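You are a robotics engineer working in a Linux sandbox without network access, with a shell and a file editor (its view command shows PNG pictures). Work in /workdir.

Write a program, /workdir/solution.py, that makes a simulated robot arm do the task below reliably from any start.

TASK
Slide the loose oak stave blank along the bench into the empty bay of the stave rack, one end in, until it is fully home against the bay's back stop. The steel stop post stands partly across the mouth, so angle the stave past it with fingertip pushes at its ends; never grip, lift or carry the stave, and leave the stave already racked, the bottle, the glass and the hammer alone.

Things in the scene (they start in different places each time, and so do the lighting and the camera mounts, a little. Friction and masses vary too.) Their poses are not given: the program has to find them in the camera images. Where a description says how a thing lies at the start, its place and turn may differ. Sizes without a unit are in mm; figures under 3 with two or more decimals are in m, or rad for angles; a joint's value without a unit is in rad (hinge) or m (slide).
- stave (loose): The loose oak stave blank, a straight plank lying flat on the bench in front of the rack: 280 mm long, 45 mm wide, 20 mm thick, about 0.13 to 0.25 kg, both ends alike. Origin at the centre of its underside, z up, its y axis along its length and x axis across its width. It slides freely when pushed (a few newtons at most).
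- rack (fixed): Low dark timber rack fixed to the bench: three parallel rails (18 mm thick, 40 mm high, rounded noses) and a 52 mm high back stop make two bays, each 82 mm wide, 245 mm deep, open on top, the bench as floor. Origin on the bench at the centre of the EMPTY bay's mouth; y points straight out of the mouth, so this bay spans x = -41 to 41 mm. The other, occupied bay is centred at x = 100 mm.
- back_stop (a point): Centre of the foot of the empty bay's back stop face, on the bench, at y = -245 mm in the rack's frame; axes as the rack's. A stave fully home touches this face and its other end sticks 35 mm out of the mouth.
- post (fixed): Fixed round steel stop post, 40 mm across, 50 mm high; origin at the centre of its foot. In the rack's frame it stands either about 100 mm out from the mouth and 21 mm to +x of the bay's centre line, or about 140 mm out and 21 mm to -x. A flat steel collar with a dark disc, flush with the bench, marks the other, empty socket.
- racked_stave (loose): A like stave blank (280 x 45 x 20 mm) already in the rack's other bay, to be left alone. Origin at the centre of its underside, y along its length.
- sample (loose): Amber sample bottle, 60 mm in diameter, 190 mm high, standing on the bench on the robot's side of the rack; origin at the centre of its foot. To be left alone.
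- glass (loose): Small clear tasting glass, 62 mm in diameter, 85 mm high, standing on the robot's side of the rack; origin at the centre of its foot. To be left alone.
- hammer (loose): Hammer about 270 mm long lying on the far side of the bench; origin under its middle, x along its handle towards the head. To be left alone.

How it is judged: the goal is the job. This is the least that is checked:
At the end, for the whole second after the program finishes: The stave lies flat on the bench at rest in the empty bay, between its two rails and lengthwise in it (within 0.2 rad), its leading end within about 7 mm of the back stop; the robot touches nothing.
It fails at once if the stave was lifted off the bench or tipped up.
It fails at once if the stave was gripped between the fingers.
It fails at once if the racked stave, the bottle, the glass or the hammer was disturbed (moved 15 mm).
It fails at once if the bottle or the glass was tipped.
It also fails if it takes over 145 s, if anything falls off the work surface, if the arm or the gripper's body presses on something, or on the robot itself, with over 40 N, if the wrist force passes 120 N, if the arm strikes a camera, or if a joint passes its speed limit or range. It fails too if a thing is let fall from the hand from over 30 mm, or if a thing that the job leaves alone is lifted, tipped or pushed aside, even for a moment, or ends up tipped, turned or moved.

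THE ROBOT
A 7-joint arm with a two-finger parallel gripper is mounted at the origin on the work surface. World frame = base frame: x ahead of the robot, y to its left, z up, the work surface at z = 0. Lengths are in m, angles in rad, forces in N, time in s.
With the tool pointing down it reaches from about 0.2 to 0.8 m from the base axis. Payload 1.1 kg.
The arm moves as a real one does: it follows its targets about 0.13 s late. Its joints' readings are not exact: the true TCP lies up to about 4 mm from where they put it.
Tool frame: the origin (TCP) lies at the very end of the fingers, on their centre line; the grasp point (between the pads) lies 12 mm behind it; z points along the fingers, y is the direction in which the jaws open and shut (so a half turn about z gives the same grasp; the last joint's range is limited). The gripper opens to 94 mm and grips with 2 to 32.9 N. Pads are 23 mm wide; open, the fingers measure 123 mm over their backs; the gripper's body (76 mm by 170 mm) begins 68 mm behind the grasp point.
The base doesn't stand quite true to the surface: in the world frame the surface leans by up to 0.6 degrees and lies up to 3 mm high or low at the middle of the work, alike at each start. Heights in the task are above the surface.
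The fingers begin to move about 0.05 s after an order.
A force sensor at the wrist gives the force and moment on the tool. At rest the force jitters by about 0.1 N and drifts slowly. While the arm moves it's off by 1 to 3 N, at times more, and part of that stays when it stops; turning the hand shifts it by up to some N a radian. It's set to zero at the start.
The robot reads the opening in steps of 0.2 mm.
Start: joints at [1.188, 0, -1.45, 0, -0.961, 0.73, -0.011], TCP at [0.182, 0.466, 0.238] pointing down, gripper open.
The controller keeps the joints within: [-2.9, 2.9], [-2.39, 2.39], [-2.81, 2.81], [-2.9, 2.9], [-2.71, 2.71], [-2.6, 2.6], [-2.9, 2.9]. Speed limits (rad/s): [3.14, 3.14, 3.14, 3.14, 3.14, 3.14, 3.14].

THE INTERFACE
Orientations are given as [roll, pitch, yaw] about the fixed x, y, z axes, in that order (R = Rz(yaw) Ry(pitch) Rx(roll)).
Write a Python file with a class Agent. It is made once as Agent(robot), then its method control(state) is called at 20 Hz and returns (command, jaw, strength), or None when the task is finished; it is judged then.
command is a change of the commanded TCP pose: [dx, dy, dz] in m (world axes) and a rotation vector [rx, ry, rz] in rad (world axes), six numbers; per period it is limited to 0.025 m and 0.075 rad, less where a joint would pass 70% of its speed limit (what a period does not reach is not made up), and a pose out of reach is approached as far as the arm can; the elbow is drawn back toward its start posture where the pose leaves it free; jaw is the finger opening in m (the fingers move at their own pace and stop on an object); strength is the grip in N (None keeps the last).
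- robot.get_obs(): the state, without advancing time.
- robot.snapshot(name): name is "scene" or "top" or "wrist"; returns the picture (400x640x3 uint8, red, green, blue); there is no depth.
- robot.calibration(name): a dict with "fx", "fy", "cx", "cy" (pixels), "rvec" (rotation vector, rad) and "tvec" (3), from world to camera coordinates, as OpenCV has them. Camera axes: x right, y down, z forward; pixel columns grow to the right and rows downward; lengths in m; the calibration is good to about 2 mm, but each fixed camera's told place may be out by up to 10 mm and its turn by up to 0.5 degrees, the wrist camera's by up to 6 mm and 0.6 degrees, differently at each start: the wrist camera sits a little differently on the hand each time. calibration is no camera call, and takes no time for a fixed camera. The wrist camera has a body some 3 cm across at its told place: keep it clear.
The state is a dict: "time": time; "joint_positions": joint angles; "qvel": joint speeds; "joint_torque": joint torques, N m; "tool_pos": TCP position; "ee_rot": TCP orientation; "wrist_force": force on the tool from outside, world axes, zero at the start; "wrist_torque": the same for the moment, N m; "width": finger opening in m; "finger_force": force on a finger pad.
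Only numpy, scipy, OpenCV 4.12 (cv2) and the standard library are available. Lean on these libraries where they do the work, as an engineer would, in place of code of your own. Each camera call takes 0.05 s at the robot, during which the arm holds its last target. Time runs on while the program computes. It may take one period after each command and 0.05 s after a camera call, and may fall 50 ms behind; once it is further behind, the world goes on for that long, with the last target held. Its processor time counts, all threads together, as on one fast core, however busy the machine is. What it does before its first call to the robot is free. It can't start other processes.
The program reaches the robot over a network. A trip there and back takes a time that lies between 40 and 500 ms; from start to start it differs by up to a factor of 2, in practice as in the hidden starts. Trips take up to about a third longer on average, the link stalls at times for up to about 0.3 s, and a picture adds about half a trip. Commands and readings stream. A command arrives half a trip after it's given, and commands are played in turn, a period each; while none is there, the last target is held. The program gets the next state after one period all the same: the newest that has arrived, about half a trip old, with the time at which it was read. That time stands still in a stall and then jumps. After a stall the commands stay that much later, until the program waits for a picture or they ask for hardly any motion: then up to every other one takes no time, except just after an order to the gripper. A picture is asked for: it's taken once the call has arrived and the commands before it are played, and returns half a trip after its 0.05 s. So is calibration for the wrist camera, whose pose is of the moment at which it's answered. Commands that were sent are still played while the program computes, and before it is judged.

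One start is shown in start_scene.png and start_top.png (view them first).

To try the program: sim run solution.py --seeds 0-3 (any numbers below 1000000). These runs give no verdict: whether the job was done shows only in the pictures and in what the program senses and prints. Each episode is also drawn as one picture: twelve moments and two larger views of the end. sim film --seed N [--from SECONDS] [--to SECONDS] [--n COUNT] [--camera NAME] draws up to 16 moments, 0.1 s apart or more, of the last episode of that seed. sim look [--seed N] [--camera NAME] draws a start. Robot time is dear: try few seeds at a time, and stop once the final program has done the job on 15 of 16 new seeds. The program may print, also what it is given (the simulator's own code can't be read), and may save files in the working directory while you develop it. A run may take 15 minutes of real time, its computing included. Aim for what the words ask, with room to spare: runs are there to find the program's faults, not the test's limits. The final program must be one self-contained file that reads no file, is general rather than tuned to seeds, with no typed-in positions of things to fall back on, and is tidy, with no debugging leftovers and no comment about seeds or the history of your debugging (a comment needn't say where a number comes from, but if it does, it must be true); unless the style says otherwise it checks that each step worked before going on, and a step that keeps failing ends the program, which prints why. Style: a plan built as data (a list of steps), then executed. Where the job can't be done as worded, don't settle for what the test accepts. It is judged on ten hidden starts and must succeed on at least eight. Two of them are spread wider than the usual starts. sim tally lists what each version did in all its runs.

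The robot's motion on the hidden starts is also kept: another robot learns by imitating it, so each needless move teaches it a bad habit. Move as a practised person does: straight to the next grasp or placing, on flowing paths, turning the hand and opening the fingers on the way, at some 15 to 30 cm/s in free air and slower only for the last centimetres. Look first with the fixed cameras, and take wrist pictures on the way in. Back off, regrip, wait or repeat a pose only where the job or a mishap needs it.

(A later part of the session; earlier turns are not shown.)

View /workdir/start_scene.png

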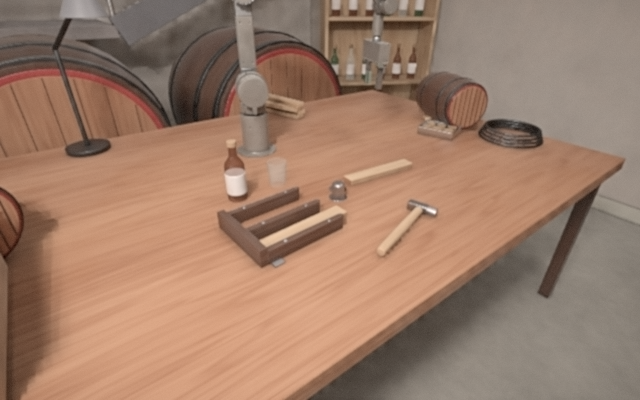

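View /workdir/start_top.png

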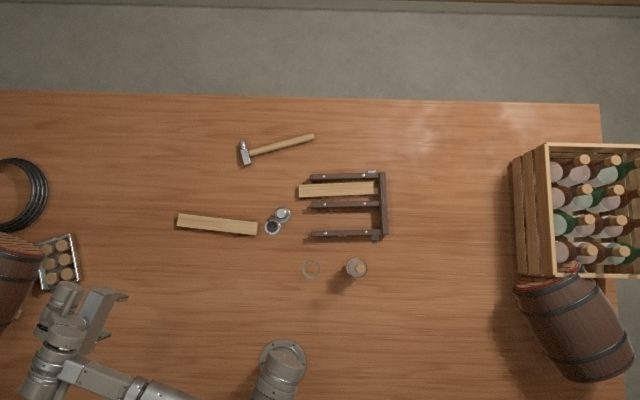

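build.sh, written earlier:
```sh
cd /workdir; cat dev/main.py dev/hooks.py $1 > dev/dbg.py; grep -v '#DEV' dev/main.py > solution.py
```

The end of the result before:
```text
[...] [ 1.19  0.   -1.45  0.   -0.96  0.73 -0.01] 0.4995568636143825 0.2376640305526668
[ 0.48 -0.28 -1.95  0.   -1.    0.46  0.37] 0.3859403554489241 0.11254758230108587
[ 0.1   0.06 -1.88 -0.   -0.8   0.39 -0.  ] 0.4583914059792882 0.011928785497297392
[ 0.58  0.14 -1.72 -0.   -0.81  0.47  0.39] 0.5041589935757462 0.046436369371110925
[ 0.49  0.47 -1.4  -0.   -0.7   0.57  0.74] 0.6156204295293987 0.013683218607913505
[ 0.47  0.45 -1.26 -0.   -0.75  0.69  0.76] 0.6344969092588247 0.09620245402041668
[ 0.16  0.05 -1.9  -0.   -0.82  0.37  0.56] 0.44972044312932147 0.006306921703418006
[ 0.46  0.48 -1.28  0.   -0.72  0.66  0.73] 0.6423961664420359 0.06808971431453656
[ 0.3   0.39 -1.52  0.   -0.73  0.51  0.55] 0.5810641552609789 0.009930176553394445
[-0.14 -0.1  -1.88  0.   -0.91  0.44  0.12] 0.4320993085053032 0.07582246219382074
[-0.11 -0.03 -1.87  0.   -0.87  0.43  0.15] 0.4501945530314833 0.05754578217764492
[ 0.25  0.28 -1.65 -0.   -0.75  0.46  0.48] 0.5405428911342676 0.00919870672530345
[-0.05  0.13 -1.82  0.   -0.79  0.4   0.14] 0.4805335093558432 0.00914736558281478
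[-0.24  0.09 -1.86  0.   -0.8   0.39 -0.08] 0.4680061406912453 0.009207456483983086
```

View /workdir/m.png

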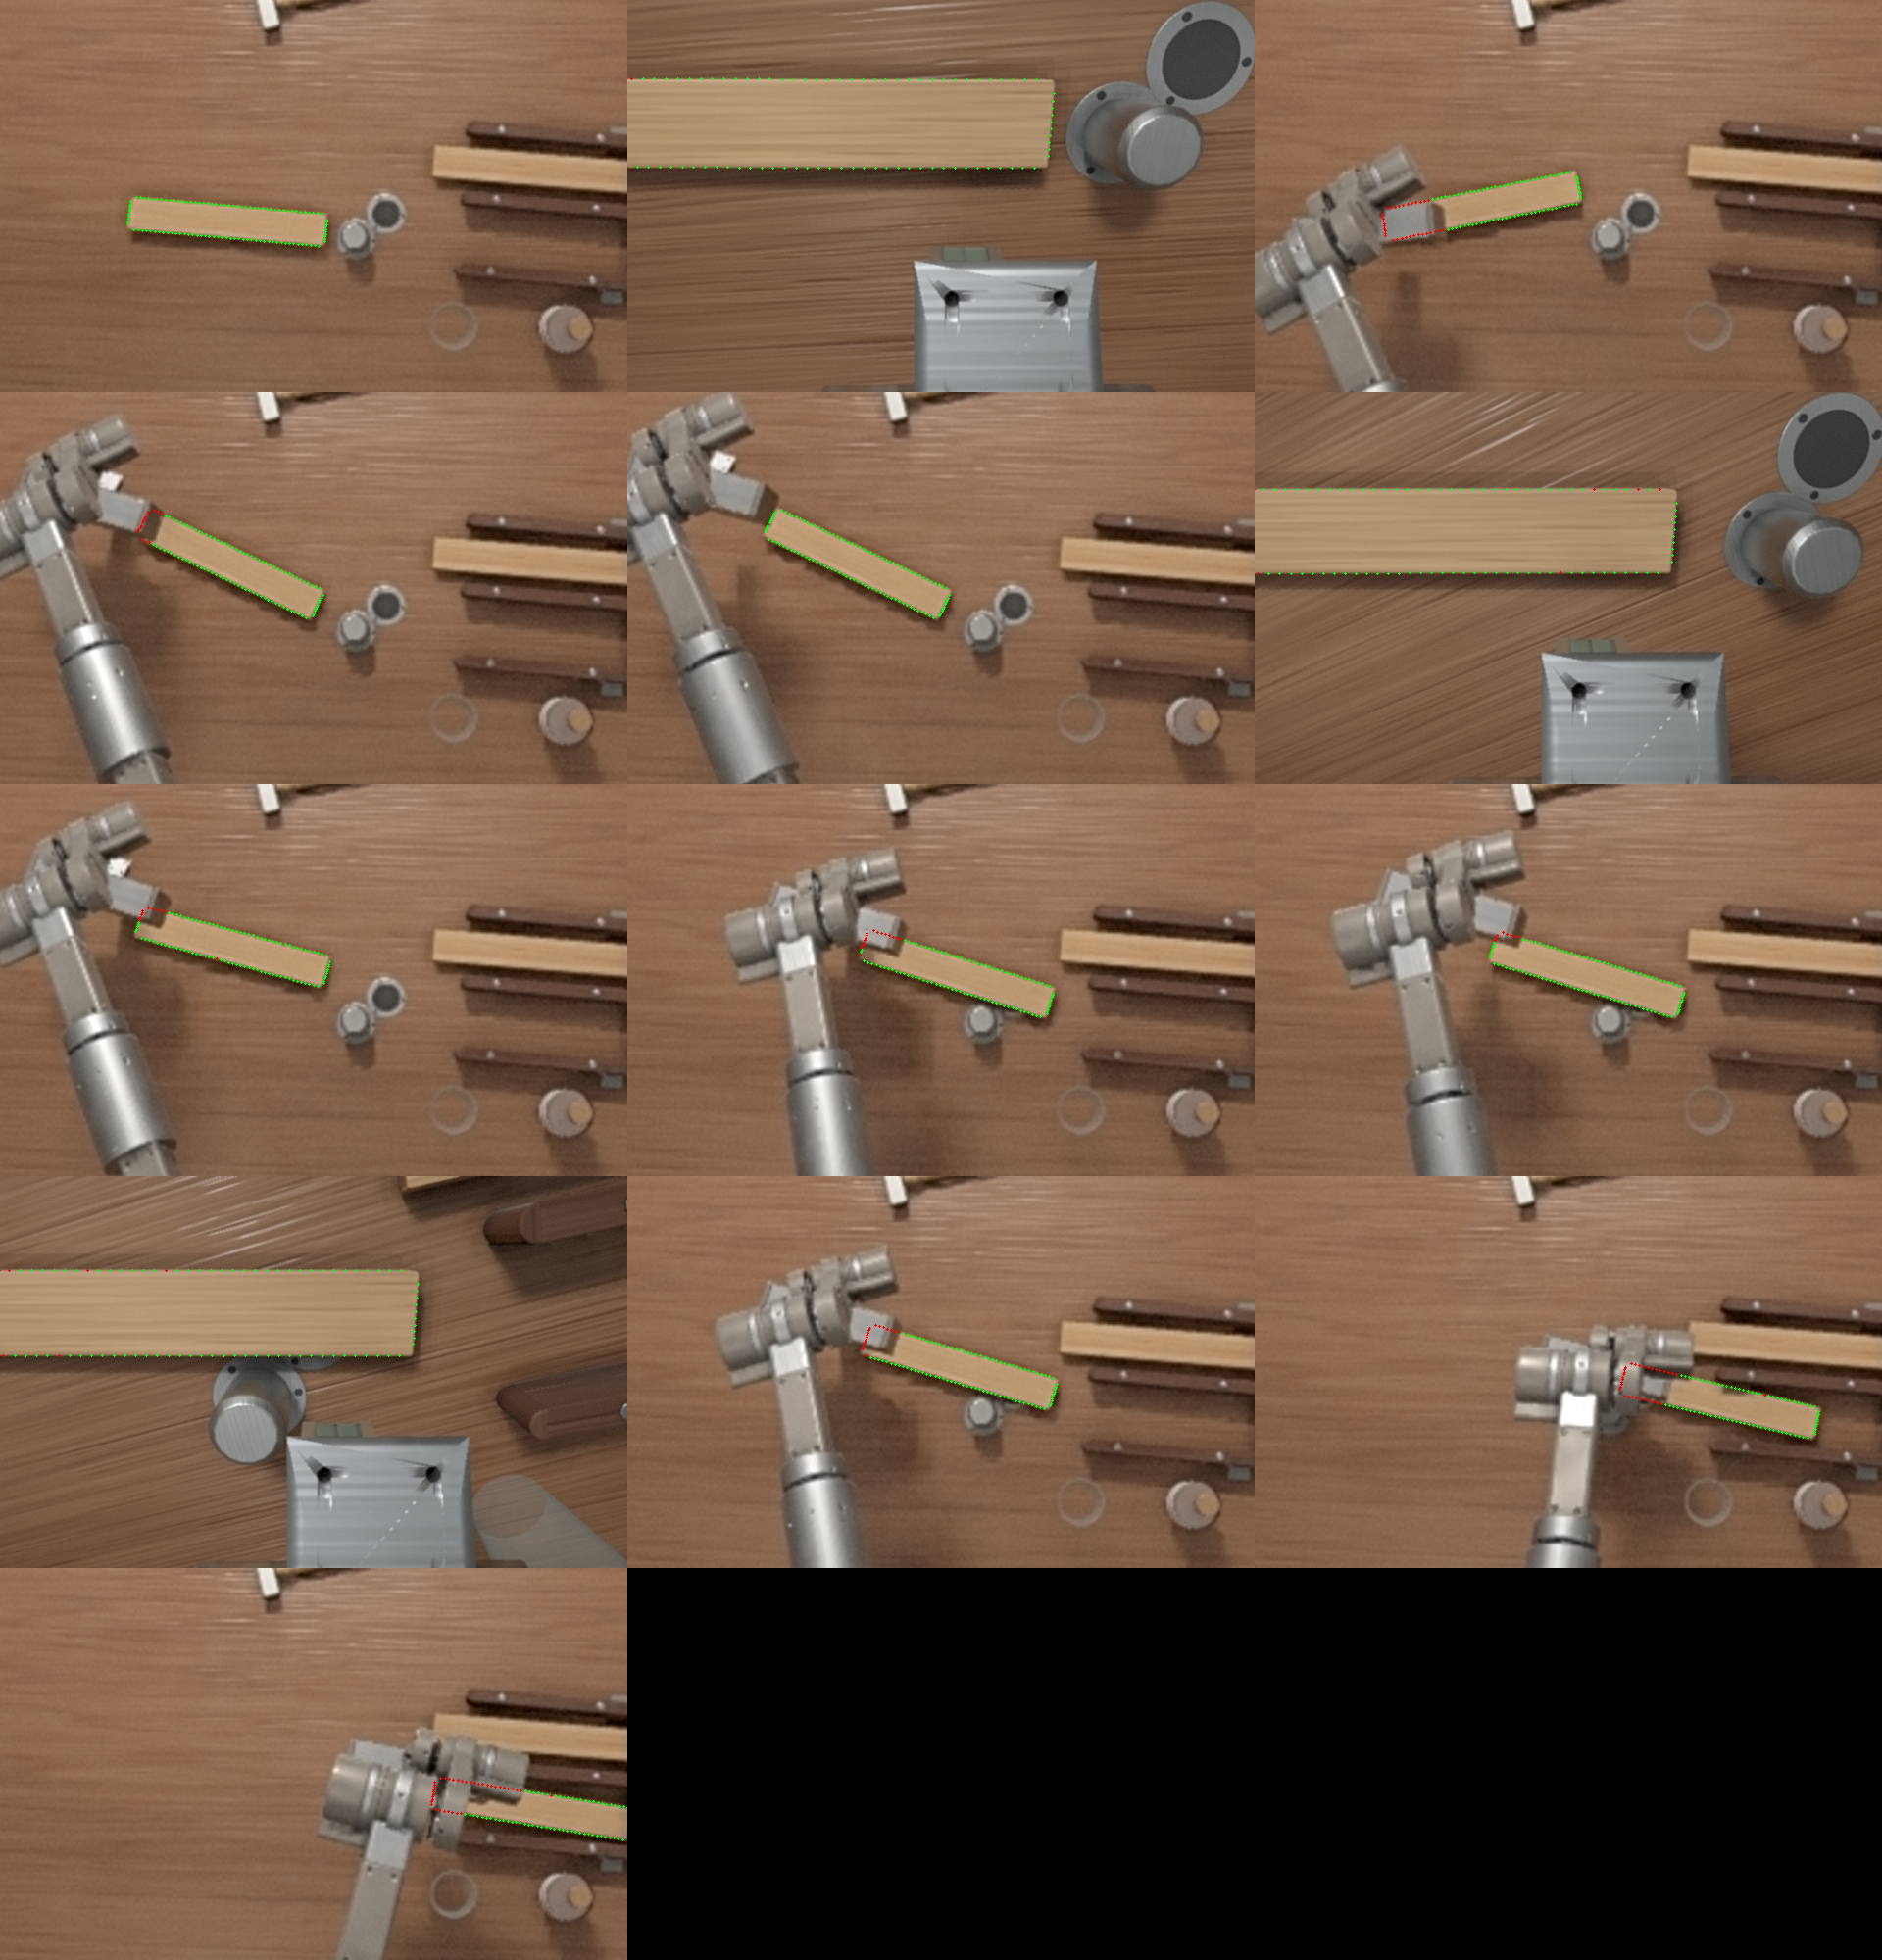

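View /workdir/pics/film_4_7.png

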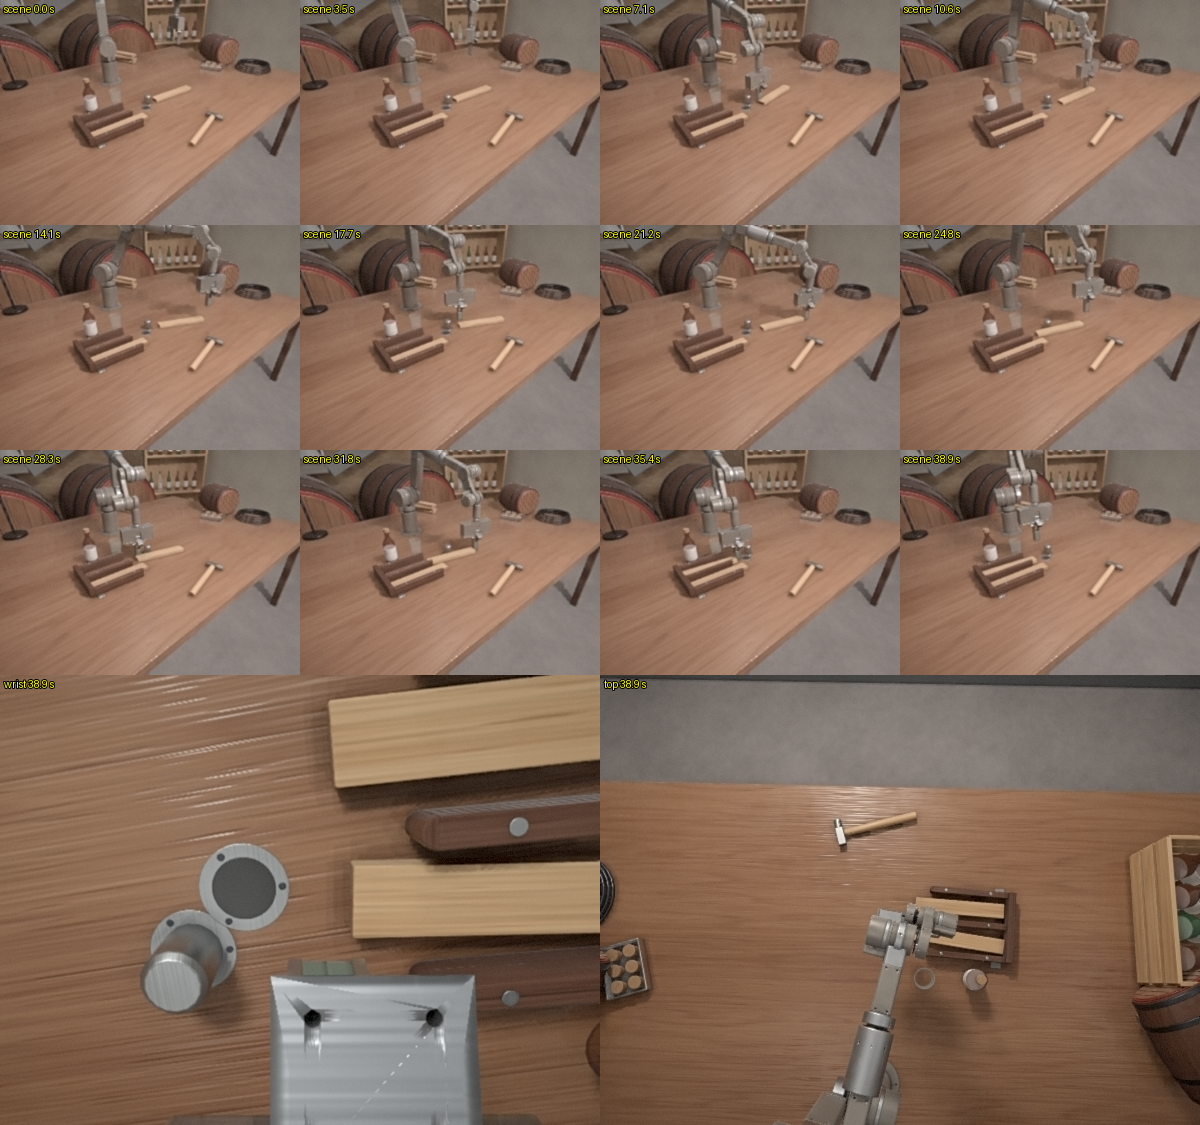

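```bash
cd /workdir; python3 - <<'E'
import pickle,numpy as np
np.set_printoptions(precision=4,suppress=True,linewidth=200)
log,F=pickle.load(open('/workdir/data/run_314759.pkl','rb'))
Q=np.array([l[1]['joint_positions'] for l in log]);P=np.array([l[1]['tool_pos'] for l in log])
a1=Q[:,1];a2=a1-Q[:,2];a3=a2-Q[:,4];o=np.ones(len(Q))
A=np.vstack([np.c_[np.sin(a1),np.sin(a2),np.sin(a3),o,0*o],np.c_[np.cos(a1),np.cos(a2),np.cos(a3),0*o,o]]);b=np.r_[np.hypot(P[:,0],P[:,1]),P[:,2]]
x=np.linalg.lstsq(A,b,rcond=None)[0];print(x,np.std(A@x-b))
E
cat > dev/touch.py <<'E'

class Agent(Agent):
    def run(s):
        s.look_around(); arm=s.arm
        for y,z in ((0.0,0.10),(-0.095,0.075)):
            yield from arm.follow([s.hand_at((-0.06,y),z,AIR_SPEED)])
            yield from arm.hold(8); yield from arm.settle()
            im=s.robot.snapshot('wrist'); st=s.robot.get_obs()
            cam=s.wrist_mount.moved(Rotation.from_euler("xyz", st["ee_rot"]),st["tool_pos"]); e=s.rack.outer_pose(s.stave)
            seen,h=fit_stave(Picture(im,cam),e,(50,12,4,2),0.004)
            print('view',y,(seen.outer((0,-.14))-e.outer((0,-.14)))*1e3,'h %.1f'%(h*1e3),'%.3f'%(seen.angle-e.angle))
        for p in (s.rack.outer(s.stave.outer((0,0.18))),s.rack.outer(s.stave.outer((-0.06,0))),s.rack.outer((0,0.03))):
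            w=lambda z,v: waypoint(np.r_[p,z],POINTING_DOWN,v)
            yield from arm.follow([w(.075,AIR_SPEED),w(.012,.15)]); yield from arm.hold(8); yield from arm.settle()
            f0=arm.force()
            for i in range(60):
                if arm.force()[2]-f0[2]>2.5: break
                arm.target[2]-=.0004; yield np.array([0,0,-.0004,0,0,0])
            print('touch',arm.measured()[:3]*1e3)
            yield from arm.follow([w(.075,AIR_SPEED)],guarded=False)
E
sh dev/build.sh dev/touch.py; sim run dev/dbg.py --seeds 7-9
```

```text
[ 0.3245  0.4209  0.1241 -0.0001 -0.0437] 0.0006228104687587826
seed 7: stopped at 11.86 s: the program stopped with an error, or used up its computing time (11.86 s, 0.53 s of it while the program computed)
  peaks (forces smoothed over 0.04 s; joint_speed as a share of its limit): {'wrist_N': 24.22, 'joint_speed': 0.2}
  printed:
    Traceback (most recent call last):
      File "/workdir/dev/dbg.py", line 849, in control
        c=super().control(st); s.log.append((s.step,st,s.arm.target.copy()))
      File "/workdir/dev/dbg.py", line 628, in control
        command = next(self.commands, None)
      File "/workdir/dev/dbg.py", line 867, in run
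        yield from arm.follow([w(.075,AIR_SPEED),w(.012,.15)]); yield from arm.hold(8); yield from arm.settle()
        ^^^^^^^^^^^^^^^^^^^^^^^^^^^^^^^^^^^^^^^^^^^^^^^^^^^^^^
      File "/workdir/dev/dbg.py", line 593, in follow
        raise Setback("the fingertips met an obstacle")
    program.Setback: the fingertips met an obstacle
    rack [ 446.  -153.8] -0.06 post [-21. 140.] glass [-118. -154. -128.   -4.] nose [-12.6 185.4] tail [-13.  465.4] ang 0.002
    view 0.0 [ 2.7 -0.8] h 3.5 -0.002
    view -0.095 [ 1.9 -1. ] h 3.1 -0.002
    touch [462.5 351.5   6. ]
seed 8: stopped at 14.76 s: the program stopped with an error, or used up its computing time (14.76 s, 0.55 s of it while the program computed)
  peaks (forces smoothed over 0.04 s; joint_speed as a share of its limit): {'wrist_N': 20.32, 'joint_speed': 0.26}
  printed:
    Traceback (most recent call last):
      File "/workdir/dev/dbg.py", line 849, in control
        c=super().control(st); s.log.append((s.step,st,s.arm.target.copy()))
      File "/workdir/dev/dbg.py", line 628, in control
        command = next(self.commands, None)
      File "/workdir/dev/dbg.py", line 867, in run
        yield from arm.follow([w(.075,AIR_SPEED),w(.012,.15)]); yield from arm.hold(8); yield from arm.settle()
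        ^^^^^^^^^^^^^^^^^^^^^^^^^^^^^^^^^^^^^^^^^^^^^^^^^^^^^^
      File "/workdir/dev/dbg.py", line 593, in follow
        raise Setback("the fingertips met an obstacle")
    program.Setback: the fingertips met an obstacle
    rack [555.6 -34.3] 0.07 post [-21. 140.] glass [-270. -184. -178.  -82.] nose [ 29.  192.5] tail [-56.8 459. ] ang 0.311
    view 0.0 [ 0.7 -0.8] h 5.1 -0.004
    view -0.095 [ 0.7 -0.5] h 4.0 -0.003
    touch [453.8 457.    6.5]
    touch [464.5 268.2   5.7]
seed 9: stopped at 12.60 s: the program stopped with an error, or used up its computing time (12.6 s, 0.54 s of it while the program computed)
  peaks (forces smoothed over 0.04 s; joint_speed as a share of its limit): {'wrist_N': 31.41, 'joint_speed': 0.36}
  printed:
    Traceback (most recent call last):
      File "/workdir/dev/dbg.py", line 849, in control
        c=super().control(st); s.log.append((s.step,st,s.arm.target.copy()))
      File "/workdir/dev/dbg.py", line 628, in control
        command = next(self.commands, None)
      File "/workdir/dev/dbg.py", line 867, in run
        yield from arm.follow([w(.075,AIR_SPEED),w(.012,.15)]); yield from arm.hold(8); yield from arm.settle()
        ^^^^^^^^^^^^^^^^^^^^^^^^^^^^^^^^^^^^^^^^^^^^^^^^^^^^^^
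      File "/workdir/dev/dbg.py", line 593, in follow
        raise Setback("the fingertips met an obstacle")
    program.Setback: the fingertips met an obstacle
    rack [ 509.2 -120. ] 0.06 post [-21. 140.] glass [-204. -158. -152.   74.] nose [ 39.5 190.7] tail [-88.5 439.7] ang 0.475
    view 0.0 [-8.9 -7.3] h 3.4 0.007
    view -0.095 [-9.5 -8.5] h -0.3 0.006
    touch [372.7 348.    6.3]
seed 7 drawn, picture: /workdir/pics/film_7_7.png
seed 8 drawn, picture: /workdir/pics/film_7_8.png
seed 9 drawn, picture: /workdir/pics/film_7_9.png
3 run
```

```bash
cd /workdir; python3 - <<'E'
s=open('dev/main.py').read()
s=s.replace("        resting_force = self.force()\n","").replace("np.linalg.norm(self.force() - resting_force)","np.linalg.norm(self.force())").replace("= 0.76, 0.28","= 0.79, 0.28")
open('dev/main.py','w').write(s)
E
cat > dev/touch.py <<'E'

class Agent(Agent):
    def run(s):
        s.look_around(); arm=s.arm
        pts=[s.rack.outer((0.0,0.03)),s.rack.outer((0.1,0.12))]+([(0.68,0.39),(0.75,0.46)] if s.rack.x<0.5 else [])
        s.rack=s.stave=Pose(0,0,0)
        for p in pts:
            w=lambda z,v: s.hand_at(p,z,v)
            yield from arm.follow([w(.1,AIR_SPEED),w(.012,.15)]); yield from arm.hold(8); yield from arm.settle()
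            f0=arm.force(); print('err',(arm.target-arm.measured())[:6]*1e3,s.robot.get_obs()['joint_positions']*100,f0)
            for i in range(60):
                if arm.force()[2]-f0[2]>2.5: break
                arm.target[2]-=.0003; yield np.array([0,0,-.0003,0,0,0])
            print('touch',arm.measured()[:3]*1e3)
            yield from arm.follow([w(.1,AIR_SPEED)],guarded=False); yield from arm.settle()
E
sh dev/build.sh dev/touch.py; sim run dev/dbg.py --seeds 24;sim run dev/dbg.py --seeds 65
```

```text
seed 24: ran (28.52 s, 0.53 s of it while the program computed)
  peaks (forces smoothed over 0.04 s; joint_speed as a share of its limit): {'wrist_N': 24.93, 'joint_speed': 0.29}
  printed:
    rack [ 436.7 -204.1] 0.01 post [-21. 140.] glass [-122.  -42. -126.   48.] nose [ 36.4 216.6] tail [-44.9 484.5] ang 0.295
    err [ 0.1 -0.4 -1.2  0.2  0.7 -0.4] [ -39.     8.9 -185.1    0.   -79.9   40.1  -39.1] [-0.2 -0.  -0.1]
    touch [ 436.9 -173.6    4.2]
    err [-0.  -0.7 -1.  -1.   1.1  0.5] [ -16.4   28.3 -163.8    0.1  -74.7   47.3  -16.4] [-0.1 -0.  -0. ]
    touch [536.3 -83.3   4.2]
    err [ 0.4 -1.4 -1.1 -0.6  1.1 -1.1] [ 51.6  97.1 -72.   -0.  -53.3  91.7  51.5] [0.2 0.2 0.2]
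    touch [680.2 390.8   5.5]
    err [-0.9 -0.8 -1.  -1.2  4.2  0.2] [ 54.3  96.9 -77.5   0.5 -39.5  67.9  51.8] [-0.2  0.4  0.2]
    touch [750.3 460.5  10.3]
    data/run_341209.pkl
seed 24 drawn, picture: /workdir/pics/film_8_24.png
1 run
seed 65: ran (15.82 s, 0.53 s of it while the program computed)
  peaks (forces smoothed over 0.04 s; joint_speed as a share of its limit): {'wrist_N': 18.39, 'joint_speed': 0.25}
  printed:
    rack [ 610.9 -112.7] -0.07 post [ 21. 100.] glass [-298. -168. -288.    6.] nose [-44.2 218.3] tail [ -9.7 496.1] ang -0.124
    err [-0.1 -0.4 -1.   0.1  1.6 -0.1] [ -14.2   48.1 -139.5    0.   -69.7   56.7  -14.2] [ 0.3 -0.   0.2]
    touch [613.1 -82.3   3.9]
    err [ 0.  -0.4 -1.1 -0.1  1.   0.3] [  -0.6   75.9 -102.     0.   -62.2   74.    -0.6] [0.2 0.1 0.4]
    touch [719.    0.7   3.8]
    data/run_348209.pkl
seed 65 drawn, picture: /workdir/pics/film_9_65.png
1 run
```

```bash
cd /workdir; python3 - <<'E'
s=open('dev/main.py').read()
def rep(a,b,n=None):
    global s
    assert a in s,a
    s=s.replace(a,b)
def block(a,b,new):
    global s
    i=s.index(a);j=s.index(b,i) if b else len(s)
    s=s[:i]+new+s[j:]
block('TIP_HEIGHT, HOP_HEIGHT','GLASS_LEAN','''BENCH_HEIGHT = 0.005                    # the arm's z reading when the fingertips touch the bench
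TIP_HEIGHT, HOVER_HEIGHT, HOP_HEIGHT, VIEW_HEIGHT = 0.009, 0.045, 0.075, 0.100
STANDOFF = 0.010                        # gap at which the fingertips come down beside the stave
SWING_PIVOT = 0.080                     # a pushed end turns about a point this far past the middle
SLIDE_PIVOT = 0.070                     # the same while the stave slides lengthwise
''')
block('def fit_stave(','def fit_wrist_mount','''def fit_stave(picture, guess, reaches=(6, 3, 2)):
    """The stave's pose near a guess."""
    def outline(change):
        pose = guess.outer_pose(Pose(*change))
        points, outwards = pose.outer(RIM[:, :2]), RIM[:, 2:] @ pose.axes
        # A side that faces the camera is too thin to resolve: its middle is the edge.
        facing = ((picture.camera.place[:2] - points) * outwards).sum(1) > 0
        heights = np.where(facing, THICKNESS / 2, THICKNESS)
        return project_outline(picture.camera, at_height(points, heights),
                               at_height(outwards[:, ::-1] * (1, -1), 0), at_height(outwards, 0))

    face = picture.plan_view(picture.yellow, guess.outer(grid(0.03, 0.13, 0.005)), THICKNESS)
    change, found = fit_outline(picture.yellow, outline, (0.02, 0.02, 0.15), reaches,
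                                least_step=max(0.4 * np.percentile(face, 85), 2.0))
    fit_stave.last = outline(change)[0], found  #DEV
    if found.mean() < 0.3 or found[RIM[:, 3] != 0].sum() < 4:
        raise Setback("the loose stave was not found")
    return guess.outer_pose(Pose(*change))


def find_stave(picture, rack):
    """Search in front of the rack and in its empty bay for the stave, in the rack's frame."""
    points = grid(0.34, 0.5, 0.005) + (0, 0.22)
    x, y = points[..., 0], points[..., 1]
    oak = np.clip(picture.plan_view(picture.oak, rack.outer(points), THICKNESS), -0.01, 0.12)
    oak[(x > BAY_HALF_WIDTH) & (y < 0.06)] = 0
    # Opening removes what is narrower than a stave, such as the hammer's handle.
    disc = cv2.getStructuringElement(cv2.MORPH_ELLIPSE, (7, 7))
    rough = best_match([(cv2.morphologyEx(oak, cv2.MORPH_OPEN, disc),
                         bar_pattern((HALF_WIDTH, HALF_LENGTH)))],
                       points, (0.16, 0.16), np.arange(-1.2, 1.21, 0.08),
                       allowed=(np.abs(x) < np.clip(y, 0.04, 0.22)) & (y < 0.55))
    return rack.inner_pose(fit_stave(picture, rack.outer_pose(rough)))


''')
block('    local = rack.inner(points)','# ------------------------------------------------------------------ planning','''    scene = Scene(rack, find_post(picture, rack), find_glassware(picture, rack),
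                  find_hammer(picture, rack))
    return scene, find_stave(picture, rack)


''')
i=s.index('def swing_track');j=s.index('def slide_track');k=s.index('def gaps');m=s.index('def choose_route')
s=s[:i]+s[i:j].replace('PIVOT','SWING_PIVOT')+s[j:k].replace('PIVOT','SLIDE_PIVOT')+s[k:]
block('def slide_track','def gaps','''def slide_track(stave, steering):
    """The stave as it is pushed home from behind.  Its pivot runs along its axis;
    steering is the tail's sideways travel per forward travel, at even stages."""
    x, y = stave.outer((0, -SLIDE_PIVOT))
    travel = np.linspace(0, y + BAY_DEPTH - (HALF_LENGTH - SLIDE_PIVOT), 60)
    slopes = np.interp(np.linspace(0, 1, len(travel)), np.linspace(0, 1, len(steering)), steering)
    sideways = cumulative_trapezoid(slopes, travel, initial=0)
    angles = stave.angle - sideways / (SLIDE_PIVOT + HALF_LENGTH)
    pivots = np.c_[x + cumulative_trapezoid(np.tan(angles), travel, initial=0), y - travel, angles]
    return np.c_[track_points(pivots, (0, SLIDE_PIVOT)), angles]


''')
block('    # Start from a straight','    limits =','''    def off_lane(angles):
        """Distance from a straight, slanted lane on the open side of the post."""
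        x, y, angle = tracks(np.r_[angles, 0, 0])[-1][0]
        slant = 0.14 * np.sign(scene.post[0])
        return np.r_[x + slant * (y + 0.1) + 0.2 * (angle - slant), 0.05 * (angle - slant),
                     0.002 * angles]

    angles = least_squares(off_lane, np.zeros(len(ends)), max_nfev=4).x if ends else []
''')
rep("    angles = least_squares(off_lane, np.zeros(len(ends)), max_nfev=4).x if ends else []\n","    angles = least_squares(off_lane, np.zeros(len(ends)), max_nfev=4).x if ends else []\n")
rep("np.full(len(ends), 2.0)","np.full(len(ends), np.inf)")
rep("0.5 * np.maximum(0.003 - walls, 0)","1.5 * np.maximum(0.003 - walls, 0)")
rep("fixed.min() > -0.003 and walls.min() > -0.012","fixed.min() > -0.001 and walls.min() > -0.015")
rep("fit.cost, passable)","fit.cost, fixed.min(), passable)")
rep("    passable: bool\n","    gap: float          # the least, to the post and the rails' ends\n    passable: bool\n")
block('    # The slide is checked','    return plan +','''    if stave.outer((0, -HALF_LENGTH))[1] > 2 * MOUTH_CHECK:
        plan.append(Step("slide", (MOUTH_CHECK,)))
''')
rep("SWING_COST = 30\n","SWING_COST = 30\nMOUTH_CHECK = 0.030                     # the slide is checked with the nose this far from the mouth\n")
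block('    def settle','# ------------------------------------------------------------------- the job','''    def arrive(self, joint_speed=np.inf):
        """Wait until the readings, which come late, show the arm near its target."""
        for _ in range(50):
            near = np.linalg.norm(self.measured()[:3] - self.target[:3]) < 0.012
            if near and np.abs(self.robot.get_obs()["qvel"]).max() < joint_speed:
                return
            yield from self.hold(1)
        raise Setback("the arm did not reach its target")

    def settle(self):
        yield from self.arrive(joint_speed=0.015)


''')
rep("        self.bench_height = 0.0\n","")
rep("except Failure as failure","except (Failure, Setback) as failure")
rep("seen, _ = fit_stave(picture","seen = fit_stave(picture")
block('        view = self.hand_at((-0.05','        image = self.robot','''        view = self.hand_at((-0.05, end * 0.095), VIEW_HEIGHT, NEAR_SPEED)
        bend = self.hand_at((-0.05, end * 0.095), VIEW_HEIGHT + 0.04, AIR_SPEED)
        bend[:2] += 0.15 * (self.arm.target[:2] - bend[:2])
        yield from self.arm.follow(rounded([self.arm.target, bend, view]))
        yield from self.arm.arrive()
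''')
rep("seen, height = fit_stave(Picture(image, camera), expected, (50, 12, 4, 2), 0.004)","seen = fit_stave(Picture(image, camera), expected, (45, 12, 4, 2))")
rep('''                                        state["tool_pos"])
''','''                                        state["tool_pos"] - np.array([0, 0, BENCH_HEIGHT]))
''')
rep(" or abs(height) > 0.012:"," or abs(seen.angle - expected.angle) > 0.05:")
rep("self.rack, self.bench_height = Pose(*(self.rack.xy + shift), self.rack.angle), height","self.rack = Pose(*(self.rack.xy + shift), self.rack.angle)")
rep("self.bench_height","BENCH_HEIGHT")
rep("corner_drop / 2","0.7 * corner_drop")
i=s.index('    def hop_to');j=s.index('    def descent_to')
s=s[:i]+s[i:j].replace('HOP_HEIGHT','HOVER_HEIGHT').replace('VIEW_HEIGHT','HOP_HEIGHT')+s[j:]
rep('''        yield from self.arm.follow(path)
        self.look_from_top()
''','''        yield from self.arm.follow(path)
        self.look_from_top()
        gap = self.checked_route().gap
        if gap < 0.002 and choose_route(self.scene, self.stave).gap > gap + 0.002:
            raise Setback("the stave would pass too close to the post or a rail")
''')
rep('''        contact = (self.fingertips()[0], BEHIND[1])
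        yield from self.arm.follow(self.pushing(track[1:], contact, lean))
''','''        yield from self.arm.follow([self.hand_at(BEHIND, TIP_HEIGHT, PUSH_SPEED / 2, lean),
                                    *self.pushing(track, BEHIND, lean)])
        yield from self.arm.hold(6)
''')
rep('''        yield from self.arm.follow(self.pushing(track, contact, lean, speeds))
        self.stave = Pose(*track[-1])
        for _ in range(6):
            yield from self.arm.settle()
''','''        path = self.pushing(track, contact, lean, speeds)
        self.stave = Pose(*track[-1])
        for press in np.arange(0.002, 0.011, 0.002):
            path.append(self.hand_at(contact - (0, press), TIP_HEIGHT, SEAT_SPEED, lean))
            yield from self.arm.follow(path)
            yield from self.arm.hold(6)
            yield from self.arm.settle()
''')
block("            contact = contact - (0, 0.0015)","        raise Setback(\"the back","            path = []\n")
rep("SEAT_FORCE, JAM_FORCE = 4.0, 18.0","SEAT_FORCE, JAM_FORCE = 2.5, 20.0")
rep("self.fingertips() + (0, 0.008)","self.fingertips() + (0, 0.010)")
rep("self.hand_at(clear, 0.12, AIR_SPEED)]),\n            guarded=False)","\n            self.hand_at(clear, HOP_HEIGHT, AIR_SPEED)]), guarded=False)")
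rep("AIR_SPEED), \n","AIR_SPEED),\n")
block("    def back_off",None,'''    def back_off(self):
        """Take the load off the fingertips, leave the top view, and find the stave again."""
        here = self.arm.measured()
        above = np.r_[here[:2], VIEW_HEIGHT + 0.02, here[3:]]
        x, y = self.rack.inner(here[:2])
        clear = np.r_[self.rack.outer((x, max(y, 0.35))), above[2:]]
        yield from self.arm.follow([here, above, clear], guarded=False)
        self.stave = find_stave(self.top_picture(), self.scene.rack)
''')
rep('''survey(Picture(self.robot.snapshot("top"), self.top_camera))''','survey(self.top_picture())')
rep('''        picture = Picture(self.robot.snapshot("top"), self.top_camera)
        seen = fit_stave(picture,''','''        seen = fit_stave(self.top_picture(),''')
rep('''    def look_around(self):''','''    def top_picture(self):
        return Picture(self.robot.snapshot("top"), self.top_camera)

    def look_around(self):''')
open('dev/main.py','w').write(s)
h=open('dev/hooks.py').read().replace("(r[0].x,r[0].y,r[0].angle,r[1])","(r.x,r.y,r.angle)").replace(" h %.1f","").replace("s.bench_height*1e3,","");open('dev/hooks.py','w').write(h)
E
rm data/sc.pkl; python3 dev/t_plan.py | awk 'NR<36||/^88|no way|^55|TNT/'
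```

```text
0 0.28s B NT [(22, 159, 0), (22, -269, 0)] 85 [array([ 7., 16.]), array([ 2., 11.]), array([154., 108.])] start [ 57. 264.] -0.18 end -8 -0.058 r 0.79 False
1 0.29s A NT [(22, -227, 0), (22, 383, 0)] 512 [array([4., 6.]), array([10., -0.]), array([228., 101.])] start [-95. 267.] 0.38 end 6 0.088 r 0.57 False
2 0.25s A NT [(22, -98, 0), (22, 195, 0)] 555 [array([4., 6.]), array([8., 0.]), array([168.,  79.])] start [-64. 205.] 0.28 end 6 0.088 r 0.57 False
3 0.25s A TNT [(22, -109, 0), (22, -219, 0), (22, 328, 0)] 502 [array([4., 6.]), array([ 9., -0.]), array([98., 21.])] start [-71. 262.] 0.23 end 7 0.089 r 0.52 True
4 0.24s B NT [(22, 36, 0), (22, -212, 0)] 88 [array([ 7., 16.]), array([ 2., 10.]), array([121., 115.])] start [ 45. 207.] -0.17 end -8 -0.058 r 0.73 False
5 0.20s A NT [(22, -152, 0), (22, 112, 0)] 570 [array([4., 6.]), array([8., 0.]), array([168.,  61.])] start [-57. 192.] 0.25 end 6 0.088 r 0.59 False
6 0.27s A TNT [(22, -85, 0), (22, -258, 0), (22, 318, 0)] 506 [array([4., 6.]), array([8., 0.]), array([140.,  82.])] start [-68. 250.] 0.23 end 6 0.088 r 0.66 False
7 0.23s B NT [(22, 117, 0), (22, -163, 0)] 88 [array([ 7., 16.]), array([ 2., 10.]), array([51., 72.])] start [ 44. 202.] -0.17 end -8 -0.058 r 0.67 False
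8 0.23s B NT [(22, 84, 0), (22, -214, 0)] 88 [array([ 7., 16.]), array([ 2., 10.]), array([201., 117.])] start [ 46. 215.] -0.17 end -8 -0.058 r 0.81 False
9 0.27s B NT [(35, 89, 0), (22, -266, 0)] 88 [array([ 7., 16.]), array([ 2., 11.]), array([133., 101.])] start [ 46. 212.] -0.17 end -8 -0.058 r 0.68 False
10 0.22s B NT [(22, 74, 0), (22, -207, 0)] 88 [array([ 7., 16.]), array([ 2., 10.]), array([113.,  90.])] start [ 46. 218.] -0.17 end -8 -0.058 r 0.71 False
11 0.23s B NT [(22, 136, 0), (22, -86, 0)] 88 [array([ 7., 16.]), array([ 2., 10.]), array([136., 100.])] start [ 43. 195.] -0.17 end -8 -0.057 r 0.67 False
12 0.23s B NT [(22, 94, 0), (22, -120, 0)] 88 [array([ 7., 16.]), array([ 2., 10.]), array([92., 53.])] start [ 42. 188.] -0.17 end -8 -0.057 r 0.70 False
13 0.22s A NT [(22, -206, 0), (22, 193, 0)] 576 [array([4., 6.]), array([9., 0.]), array([183.,  80.])] start [-59. 189.] 0.27 end 6 0.088 r 0.51 False
14 0.24s A NT [(22, -86, 0), (22, 189, 0)] 538 [array([4., 6.]), array([9., 0.]), array([147., 102.])] start [-67. 219.] 0.28 end 6 0.088 r 0.54 False
15 0.20s B N [(22, 107, 0)] 101 [array([ 7., 16.]), array([ 2., 10.]), array([104.,  76.])] start [ 39. 186.] -0.09 end -8 -0.057 r 0.68 False
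16 0.22s B T [(22, -160, 0)] 91 [array([ 7., 16.]), array([ 2., 10.]), array([58., 48.])] start [ 40. 186.] -0.13 end -8 -0.057 r 0.68 False
17 0.23s B NT [(22, 43, 0), (22, -181, 0)] 88 [array([ 7., 16.]), array([ 2., 10.]), array([221., 158.])] start [ 43. 195.] -0.17 end -8 -0.058 r 0.79 False
18 0.26s A TNT [(22, -84, 0), (22, -247, 0), (22, 269, 0)] 496 [array([4., 6.]), array([ 8., -0.]), array([99., 94.])] start [-71. 260.] 0.23 end 6 0.089 r 0.63 False
19 0.25s B NT [(22, 72, 0), (22, -177, 0)] 88 [array([ 7., 16.]), array([ 2., 10.]), array([121.,  90.])] start [ 45. 208.] -0.17 end -8 -0.058 r 0.79 False
20 0.25s A NT [(22, -149, 0), (22, 369, 0)] 517 [array([4., 6.]), array([ 9., -0.]), array([228., 168.])] start [-90. 258.] 0.37 end 6 0.088 r 0.59 False
21 0.25s A TNT [(22, -85, 0), (22, -250, 0), (22, 305, 0)] 472 [array([4., 6.]), array([9., 0.]), array([212., 156.])] start [-77. 285.] 0.23 end 6 0.089 r 0.63 False
22 0.21s A NT [(22, -67, 0), (22, 223, 0)] 539 [array([4., 6.]), array([9., 0.]), array([262., 141.])] start [-70. 220.] 0.29 end 6 0.088 r 0.57 False
23 0.25s A NT [(22, -99, 0), (22, 229, 0)] 565 [array([4., 6.]), array([8., 0.]), array([123.,  65.])] start [-63. 199.] 0.29 end 6 0.088 r 0.55 False
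24 0.24s B NT [(22, 77, 0), (22, -204, 0)] 87 [array([ 7., 16.]), array([ 2., 10.]), array([64., 73.])] start [ 50. 236.] -0.17 end -8 -0.058 r 0.64 False
25 0.24s A NT [(22, -195, 0), (22, 356, 0)] 497 [array([4., 6.]), array([9., 0.]), array([118.,  68.])] start [-74. 264.] 0.25 end 6 0.088 r 0.49 False
26 0.25s B NT [(22, 147, 0), (22, -113, 0)] 88 [array([ 7., 16.]), array([ 2., 11.]), array([182., 148.])] start [ 46. 214.] -0.17 end -8 -0.058 r 0.79 False
27 0.24s B NT [(22, 156, 1), (22, -148, 0)] 88 [array([ 7., 16.]), array([ 2., 10.]), array([183., 106.])] start [ 46. 217.] -0.17 end -8 -0.058 r 0.73 False
28 0.22s A TNT [(22, -74, 0), (22, -247, 0), (22, 257, 0)] 505 [array([4., 6.]), array([ 8., -0.]), array([130., 123.])] start [-69. 252.] 0.23 end 6 0.088 r 0.70 False
29 0.25s B NT [(22, 70, 0), (22, -151, 0)] 87 [array([ 7., 16.]), array([ 2., 11.]), array([118.,  95.])] start [ 48. 227.] -0.17 end -8 -0.058 r 0.79 False
30 0.24s B NT [(22, 85, 0), (22, -126, 0)] 88 [array([ 7., 16.]), array([ 2., 10.]), array([62., 82.])] start [ 47. 222.] -0.17 end -8 -0.058 r 0.59 False
31 0.24s B NT [(22, 51, 0), (22, -76, 0)] 88 [array([ 7., 16.]), array([ 2., 10.]), array([115., 142.])] start [ 44. 204.] -0.17 end -8 -0.058 r 0.73 False
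32 0.25s B NT [(22, 103, 0), (22, -126, 0)] 88 [array([ 7., 16.]), array([ 2., 10.]), array([143., 130.])] start [ 45. 209.] -0.17 end -8 -0.058 r 0.77 False
33 0.24s A T [(22, 186, 0)] 567 [array([4., 6.]), array([7., 0.]), array([144.,  67.])] start [-54. 195.] 0.20 end 6 0.088 r 0.62 False
34 0.27s A TNT [(22, -111, 0), (22, -280, 0), (22, 354, 0)] 484 [array([3., 7.]), array([ 9., -1.]), array([73., 34.])] start [-79. 293.] 0.23 end 7 0.090 r 0.53 False
37 there is no way past the post into the bay without touching a thing that is to be left alone [-188. -112.  -62.   78.]
41 there is no way past the post into the bay without touching a thing that is to be left alone [-164. -168.  -70.   56.]
49 0.24s A TNT [(22, -87, 0), (22, -216, 0), (22, 249, 0)] 525 [array([4., 6.]), array([ 9., -0.]), array([217., 113.])] start [-64. 231.] 0.23 end 6 0.088 r 0.57 False
55 0.21s B NT [(22, 127, 0), (22, -61, 0)] 87 [array([ 7., 15.]), array([ 2., 10.]), array([160., 166.])] start [ 39. 167.] -0.18 end -8 -0.057 r 0.75 False
56 there is no way past the post into the bay without touching a thing that is to be left alone [-122. -108.  -74.   84.]
64 0.23s A TNT [(22, -84, 0), (22, -221, 0), (22, 243, 0)] 503 [array([4., 6.]), array([8., 0.]), array([118., 129.])] start [-69. 251.] 0.23 end 6 0.088 r 0.52 False
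72 there is no way past the post into the bay without touching a thing that is to be left alone [-126.  -70.  -58.   84.]
79 0.24s A TNT [(22, -90, 0), (22, -212, 0), (50, 241, 0)] 533 [array([4., 6.]), array([ 8., -0.]), array([196., 141.])] start [-62. 225.] 0.23 end 6 0.088 r 0.57 False
80 0.27s A TNT [(22, -132, 0), (22, -197, 0), (22, 357, 0)] 504 [array([4., 7.]), array([ 9., -1.]), array([131.,  33.])] start [-74. 274.] 0.23 end 7 0.089 r 0.50 False
88 0.22s A TNT [(22, -157, 0), (22, -153, 0), (22, 234, 0)] 1521 [array([3., 8.]), array([8., 1.]), array([115.,  10.])] start [-36. 249.] 0.08 end 4 0.101 r 0.55 True
89 0.27s A TNT [(22, -73, 0), (22, -289, 0), (22, 313, 0)] 479 [array([4., 6.]), array([ 9., -0.]), array([102.,  70.])] start [-77. 286.] 0.23 end 6 0.089 r 0.68 False
93 0.27s A TNT [(22, -80, 0), (22, -286, 0), (22, 336, 0)] 508 [array([4., 7.]), array([ 8., -0.]), array([286., 120.])] start [-70. 259.] 0.23 end 7 0.089 r 0.65 False
```

```bash
cd /workdir; cat > dev/ed.py <<'E'
s=open('dev/main.py').read()
def rep(a,b):
    global s
    assert a in s,a
    s=s.replace(a,b)
def block(a,b,new):
    global s
    i=s.index(a);j=s.index(b,i) if b else len(s)
    s=s[:i]+new+s[j:]
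def save(): open('dev/main.py','w').write(s)
E
PYTHONPATH=dev python3 - <<'E'
from ed import *
block("    def costs(choice)","    def off_lane",'''    def costs(choice):
        *swings, slide = tracks(choice)
        track = np.vstack(swings + [slide])
        fixed, walls, loose = gaps(scene, track)
        discs = seen_from_track(track, np.vstack([scene.post, RAIL_ENDS]))
        head_on = np.interp(discs[..., 1], (-HALF_LENGTH + 0.02, -HALF_LENGTH + 0.06), (1.5, 0.4))
        finger = box_distance(discs[:, :1] - BEHIND, TIP_HALF_SIZE) - POST_RADIUS
        tight = np.hstack([head_on * np.maximum(0.011 - fixed, 0), np.maximum(0.003 - walls, 0),
                           1.5 * np.maximum(0.012 - loose, 0), np.maximum(0.012 - finger, 0)])
        spacing = abs(slide[0, 1] - slide[1, 1]) / 0.007
        return np.r_[1000 * np.sqrt(spacing) * tight.ravel(),
                     8 * np.diff(np.r_[stave.angle, choice[:len(ends)]]),
                     30 * choice[len(ends):], 50 * slide[-1, 2]]

''')
rep('''    fixed = [to_discs(scene.post[None], POST_RADIUS),
             to_discs(np.array([(x, -RAIL_RADIUS) for x in RAIL_XS[:2]]), RAIL_RADIUS)]''','''    fixed = [to_discs(scene.post[None], POST_RADIUS), to_discs(RAIL_ENDS, RAIL_RADIUS)]''')
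rep("SCREWS = np","RAIL_ENDS = np.array([(x, -RAIL_RADIUS) for x in RAIL_XS[:2]])\nSCREWS = np")
rep("SWING_COST = 30","SWING_COST = 12")
save()
E
python3 dev/t_plan.py | awk 'NR<30||/^88|no way|^55|TNT/'
```

```text
0 0.26s B TNT [(22, -123, 0), (22, 115, 0), (22, -96, 0)] 61 [array([ 5., 18.]), array([ 2., 11.]), array([154., 108.])] start [ 46. 216.] -0.15 end -7 -0.070 r 0.75 False
1 0.24s A NT [(22, -116, 0), (22, 227, 0)] 234 [array([2., 7.]), array([10., -0.]), array([227., 102.])] start [-61. 216.] 0.21 end 5 0.100 r 0.60 False
2 0.21s A NT [(22, -84, 0), (22, 170, 0)] 222 [array([1., 7.]), array([10., -0.]), array([169.,  80.])] start [-59. 202.] 0.23 end 5 0.101 r 0.58 False
3 0.19s A NT [(22, -158, 0), (22, 157, 0)] 229 [array([1., 7.]), array([10., -0.]), array([97., 21.])] start [-58. 199.] 0.23 end 5 0.101 r 0.48 True
4 0.23s B NT [(22, 30, 0), (22, -198, 0)] 63 [array([ 5., 18.]), array([ 2., 11.]), array([122., 118.])] start [ 44. 205.] -0.15 end -7 -0.070 r 0.72 False
5 0.17s A NT [(22, -150, 0), (22, 107, 0)] 222 [array([1., 7.]), array([10., -0.]), array([167.,  62.])] start [-57. 191.] 0.24 end 5 0.101 r 0.60 False
6 0.22s A NT [(22, -204, 0), (22, 177, 0)] 241 [array([1., 7.]), array([10., -0.]), array([140.,  82.])] start [-55. 190.] 0.22 end 5 0.101 r 0.63 False
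7 0.24s B NT [(22, 113, 0), (22, -153, 0)] 61 [array([ 5., 18.]), array([ 2., 11.]), array([52., 74.])] start [ 43. 201.] -0.15 end -7 -0.070 r 0.67 False
8 0.24s B NT [(22, 77, 0), (22, -198, 0)] 66 [array([ 5., 18.]), array([ 2., 12.]), array([202., 119.])] start [ 44. 212.] -0.14 end -7 -0.070 r 0.80 False
9 0.24s B TNT [(22, -128, 0), (22, 61, 0), (22, -108, 0)] 58 [array([ 5., 18.]), array([ 2., 11.]), array([134., 104.])] start [ 41. 185.] -0.16 end -7 -0.070 r 0.66 False
10 0.23s B NT [(22, 67, 0), (22, -193, 0)] 64 [array([ 5., 18.]), array([ 2., 11.]), array([115.,  91.])] start [ 45. 215.] -0.14 end -7 -0.070 r 0.70 False
11 0.25s B NT [(22, 134, 0), (22, -81, 0)] 55 [array([ 5., 18.]), array([ 2., 11.]), array([138., 100.])] start [ 42. 194.] -0.16 end -7 -0.070 r 0.67 False
12 0.24s B NT [(22, 92, 0), (22, -114, 0)] 54 [array([ 5., 18.]), array([ 2., 11.]), array([94., 56.])] start [ 41. 188.] -0.16 end -7 -0.070 r 0.70 False
13 0.20s A NT [(22, -195, 0), (22, 170, 0)] 239 [array([1., 7.]), array([10., -0.]), array([184.,  81.])] start [-55. 185.] 0.23 end 5 0.101 r 0.52 False
14 0.23s A NT [(22, -72, 0), (22, 162, 0)] 217 [array([2., 7.]), array([11., -0.]), array([146., 103.])] start [-62. 215.] 0.23 end 5 0.100 r 0.55 False
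15 0.23s B N [(22, 107, 0)] 62 [array([ 5., 18.]), array([ 2., 11.]), array([105.,  78.])] start [ 39. 186.] -0.09 end -7 -0.070 r 0.68 False
16 0.20s B T [(22, -160, 0)] 58 [array([ 5., 18.]), array([ 2., 11.]), array([58., 49.])] start [ 40. 186.] -0.13 end -7 -0.070 r 0.68 False
17 0.22s B NT [(22, 38, 0), (22, -171, 0)] 58 [array([ 5., 18.]), array([ 2., 11.]), array([222., 161.])] start [ 42. 194.] -0.15 end -7 -0.070 r 0.78 False
18 0.18s A NT [(22, -212, 0), (22, 146, 0)] 236 [array([1., 7.]), array([10., -0.]), array([98., 95.])] start [-59. 208.] 0.22 end 5 0.100 r 0.60 False
19 0.24s B NT [(22, 67, 0), (22, -166, 0)] 59 [array([ 5., 18.]), array([ 2., 11.]), array([121.,  92.])] start [ 44. 207.] -0.15 end -7 -0.070 r 0.78 False
20 0.20s A NT [(22, -55, 0), (22, 234, 0)] 230 [array([2., 7.]), array([11., -0.]), array([228., 169.])] start [-61. 215.] 0.22 end 5 0.100 r 0.61 False
21 0.20s A NT [(22, -198, 0), (22, 162, 0)] 232 [array([2., 7.]), array([10., -0.]), array([211., 157.])] start [-63. 228.] 0.21 end 5 0.100 r 0.60 False
22 0.20s A NT [(22, -45, 0), (22, 184, 0)] 220 [array([2., 7.]), array([10., -0.]), array([262., 143.])] start [-62. 213.] 0.23 end 5 0.100 r 0.59 False
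23 0.22s A NT [(22, -79, 0), (22, 191, 0)] 228 [array([1., 7.]), array([10., -0.]), array([123.,  67.])] start [-56. 192.] 0.22 end 5 0.101 r 0.57 False
24 0.24s B NT [(22, 68, 0), (22, -185, 0)] 63 [array([ 4., 18.]), array([ 2., 11.]), array([66., 76.])] start [ 47. 232.] -0.13 end -7 -0.070 r 0.62 False
25 0.23s A TNT [(22, 147, 0), (22, -116, 0), (22, 126, 0)] 230 [array([1., 7.]), array([10., -0.]), array([119.,  67.])] start [-57. 191.] 0.24 end 5 0.101 r 0.47 False
26 0.23s B NT [(22, 144, 0), (22, -104, 0)] 59 [array([ 5., 18.]), array([ 2., 12.]), array([182., 150.])] start [ 45. 213.] -0.15 end -7 -0.070 r 0.78 False
27 0.26s B NT [(22, 152, 1), (22, -137, 0)] 64 [array([ 5., 18.]), array([ 2., 11.]), array([185., 106.])] start [ 45. 216.] -0.14 end -7 -0.070 r 0.72 False
28 0.18s A NT [(22, -218, 0), (22, 150, 0)] 238 [array([1., 7.]), array([10., -0.]), array([130., 123.])] start [-59. 207.] 0.21 end 5 0.100 r 0.67 False
37 there is no way past the post into the bay without touching a thing that is to be left alone [-188. -112.  -62.   78.]
41 there is no way past the post into the bay without touching a thing that is to be left alone [-164. -168.  -70.   56.]
42 0.21s A TNT [(22, 102, 0), (22, -162, 1), (22, 138, 0)] 230 [array([1., 7.]), array([10., -0.]), array([141.,  41.])] start [-59. 204.] 0.23 end 5 0.101 r 0.50 False
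51 0.18s A TNT [(22, 127, 0), (22, -131, 0), (22, 96, 0)] 228 [array([1., 7.]), array([10., -0.]), array([118.,  94.])] start [-52. 170.] 0.24 end 5 0.101 r 0.49 False
55 0.23s B NT [(22, 125, 0), (22, -57, 0)] 52 [array([ 5., 18.]), array([ 2., 11.]), array([161., 169.])] start [ 38. 167.] -0.17 end -7 -0.070 r 0.75 False
56 there is no way past the post into the bay without touching a thing that is to be left alone [-122. -108.  -74.   84.]
61 0.22s A TNT [(22, 112, 0), (22, -100, 0), (22, 123, 0)] 222 [array([1., 7.]), array([10., -0.]), array([143.,  34.])] start [-60. 204.] 0.23 end 5 0.101 r 0.50 False
67 0.24s B TNT [(22, -134, 0), (22, 81, 0), (22, -113, 0)] 61 [array([ 4., 18.]), array([ 2., 11.]), array([188., 170.])] start [ 47. 226.] -0.15 end -7 -0.070 r 0.79 False
72 there is no way past the post into the bay without touching a thing that is to be left alone [-126.  -70.  -58.   84.]
78 0.24s B TNT [(22, -108, 0), (22, 71, 0), (22, -102, 0)] 57 [array([ 5., 18.]), array([ 2., 11.]), array([168., 151.])] start [ 47. 220.] -0.16 end -7 -0.070 r 0.80 False
86 0.24s B TNT [(22, -117, 0), (22, 51, 0), (22, -100, 0)] 56 [array([ 5., 18.]), array([ 2., 11.]), array([126.,  83.])] start [ 44. 202.] -0.16 end -7 -0.070 r 0.70 False
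87 0.25s B TNT [(22, -128, 0), (22, 85, 0), (22, -104, 0)] 59 [array([ 5., 18.]), array([ 2., 11.]), array([184., 169.])] start [ 42. 189.] -0.16 end -7 -0.070 r 0.82 False
88 0.18s A N [(22, -111, 0)] 817 [array([1., 8.]), array([9., 1.]), array([115.,   9.])] start [-30. 196.] -0.05 end 4 0.102 r 0.56 True
92 0.22s B TNT [(22, -89, 0), (22, 123, 0), (22, -69, 0)] 56 [array([ 5., 18.]), array([ 2., 11.]), array([221., 169.])] start [ 42. 188.] -0.16 end -7 -0.070 r 0.85 False
94 0.21s A TNT [(22, 122, 0), (22, -160, 0), (22, 109, 0)] 228 [array([1., 7.]), array([10., -0.]), array([123.,  85.])] start [-59. 205.] 0.23 end 5 0.101 r 0.60 False
```

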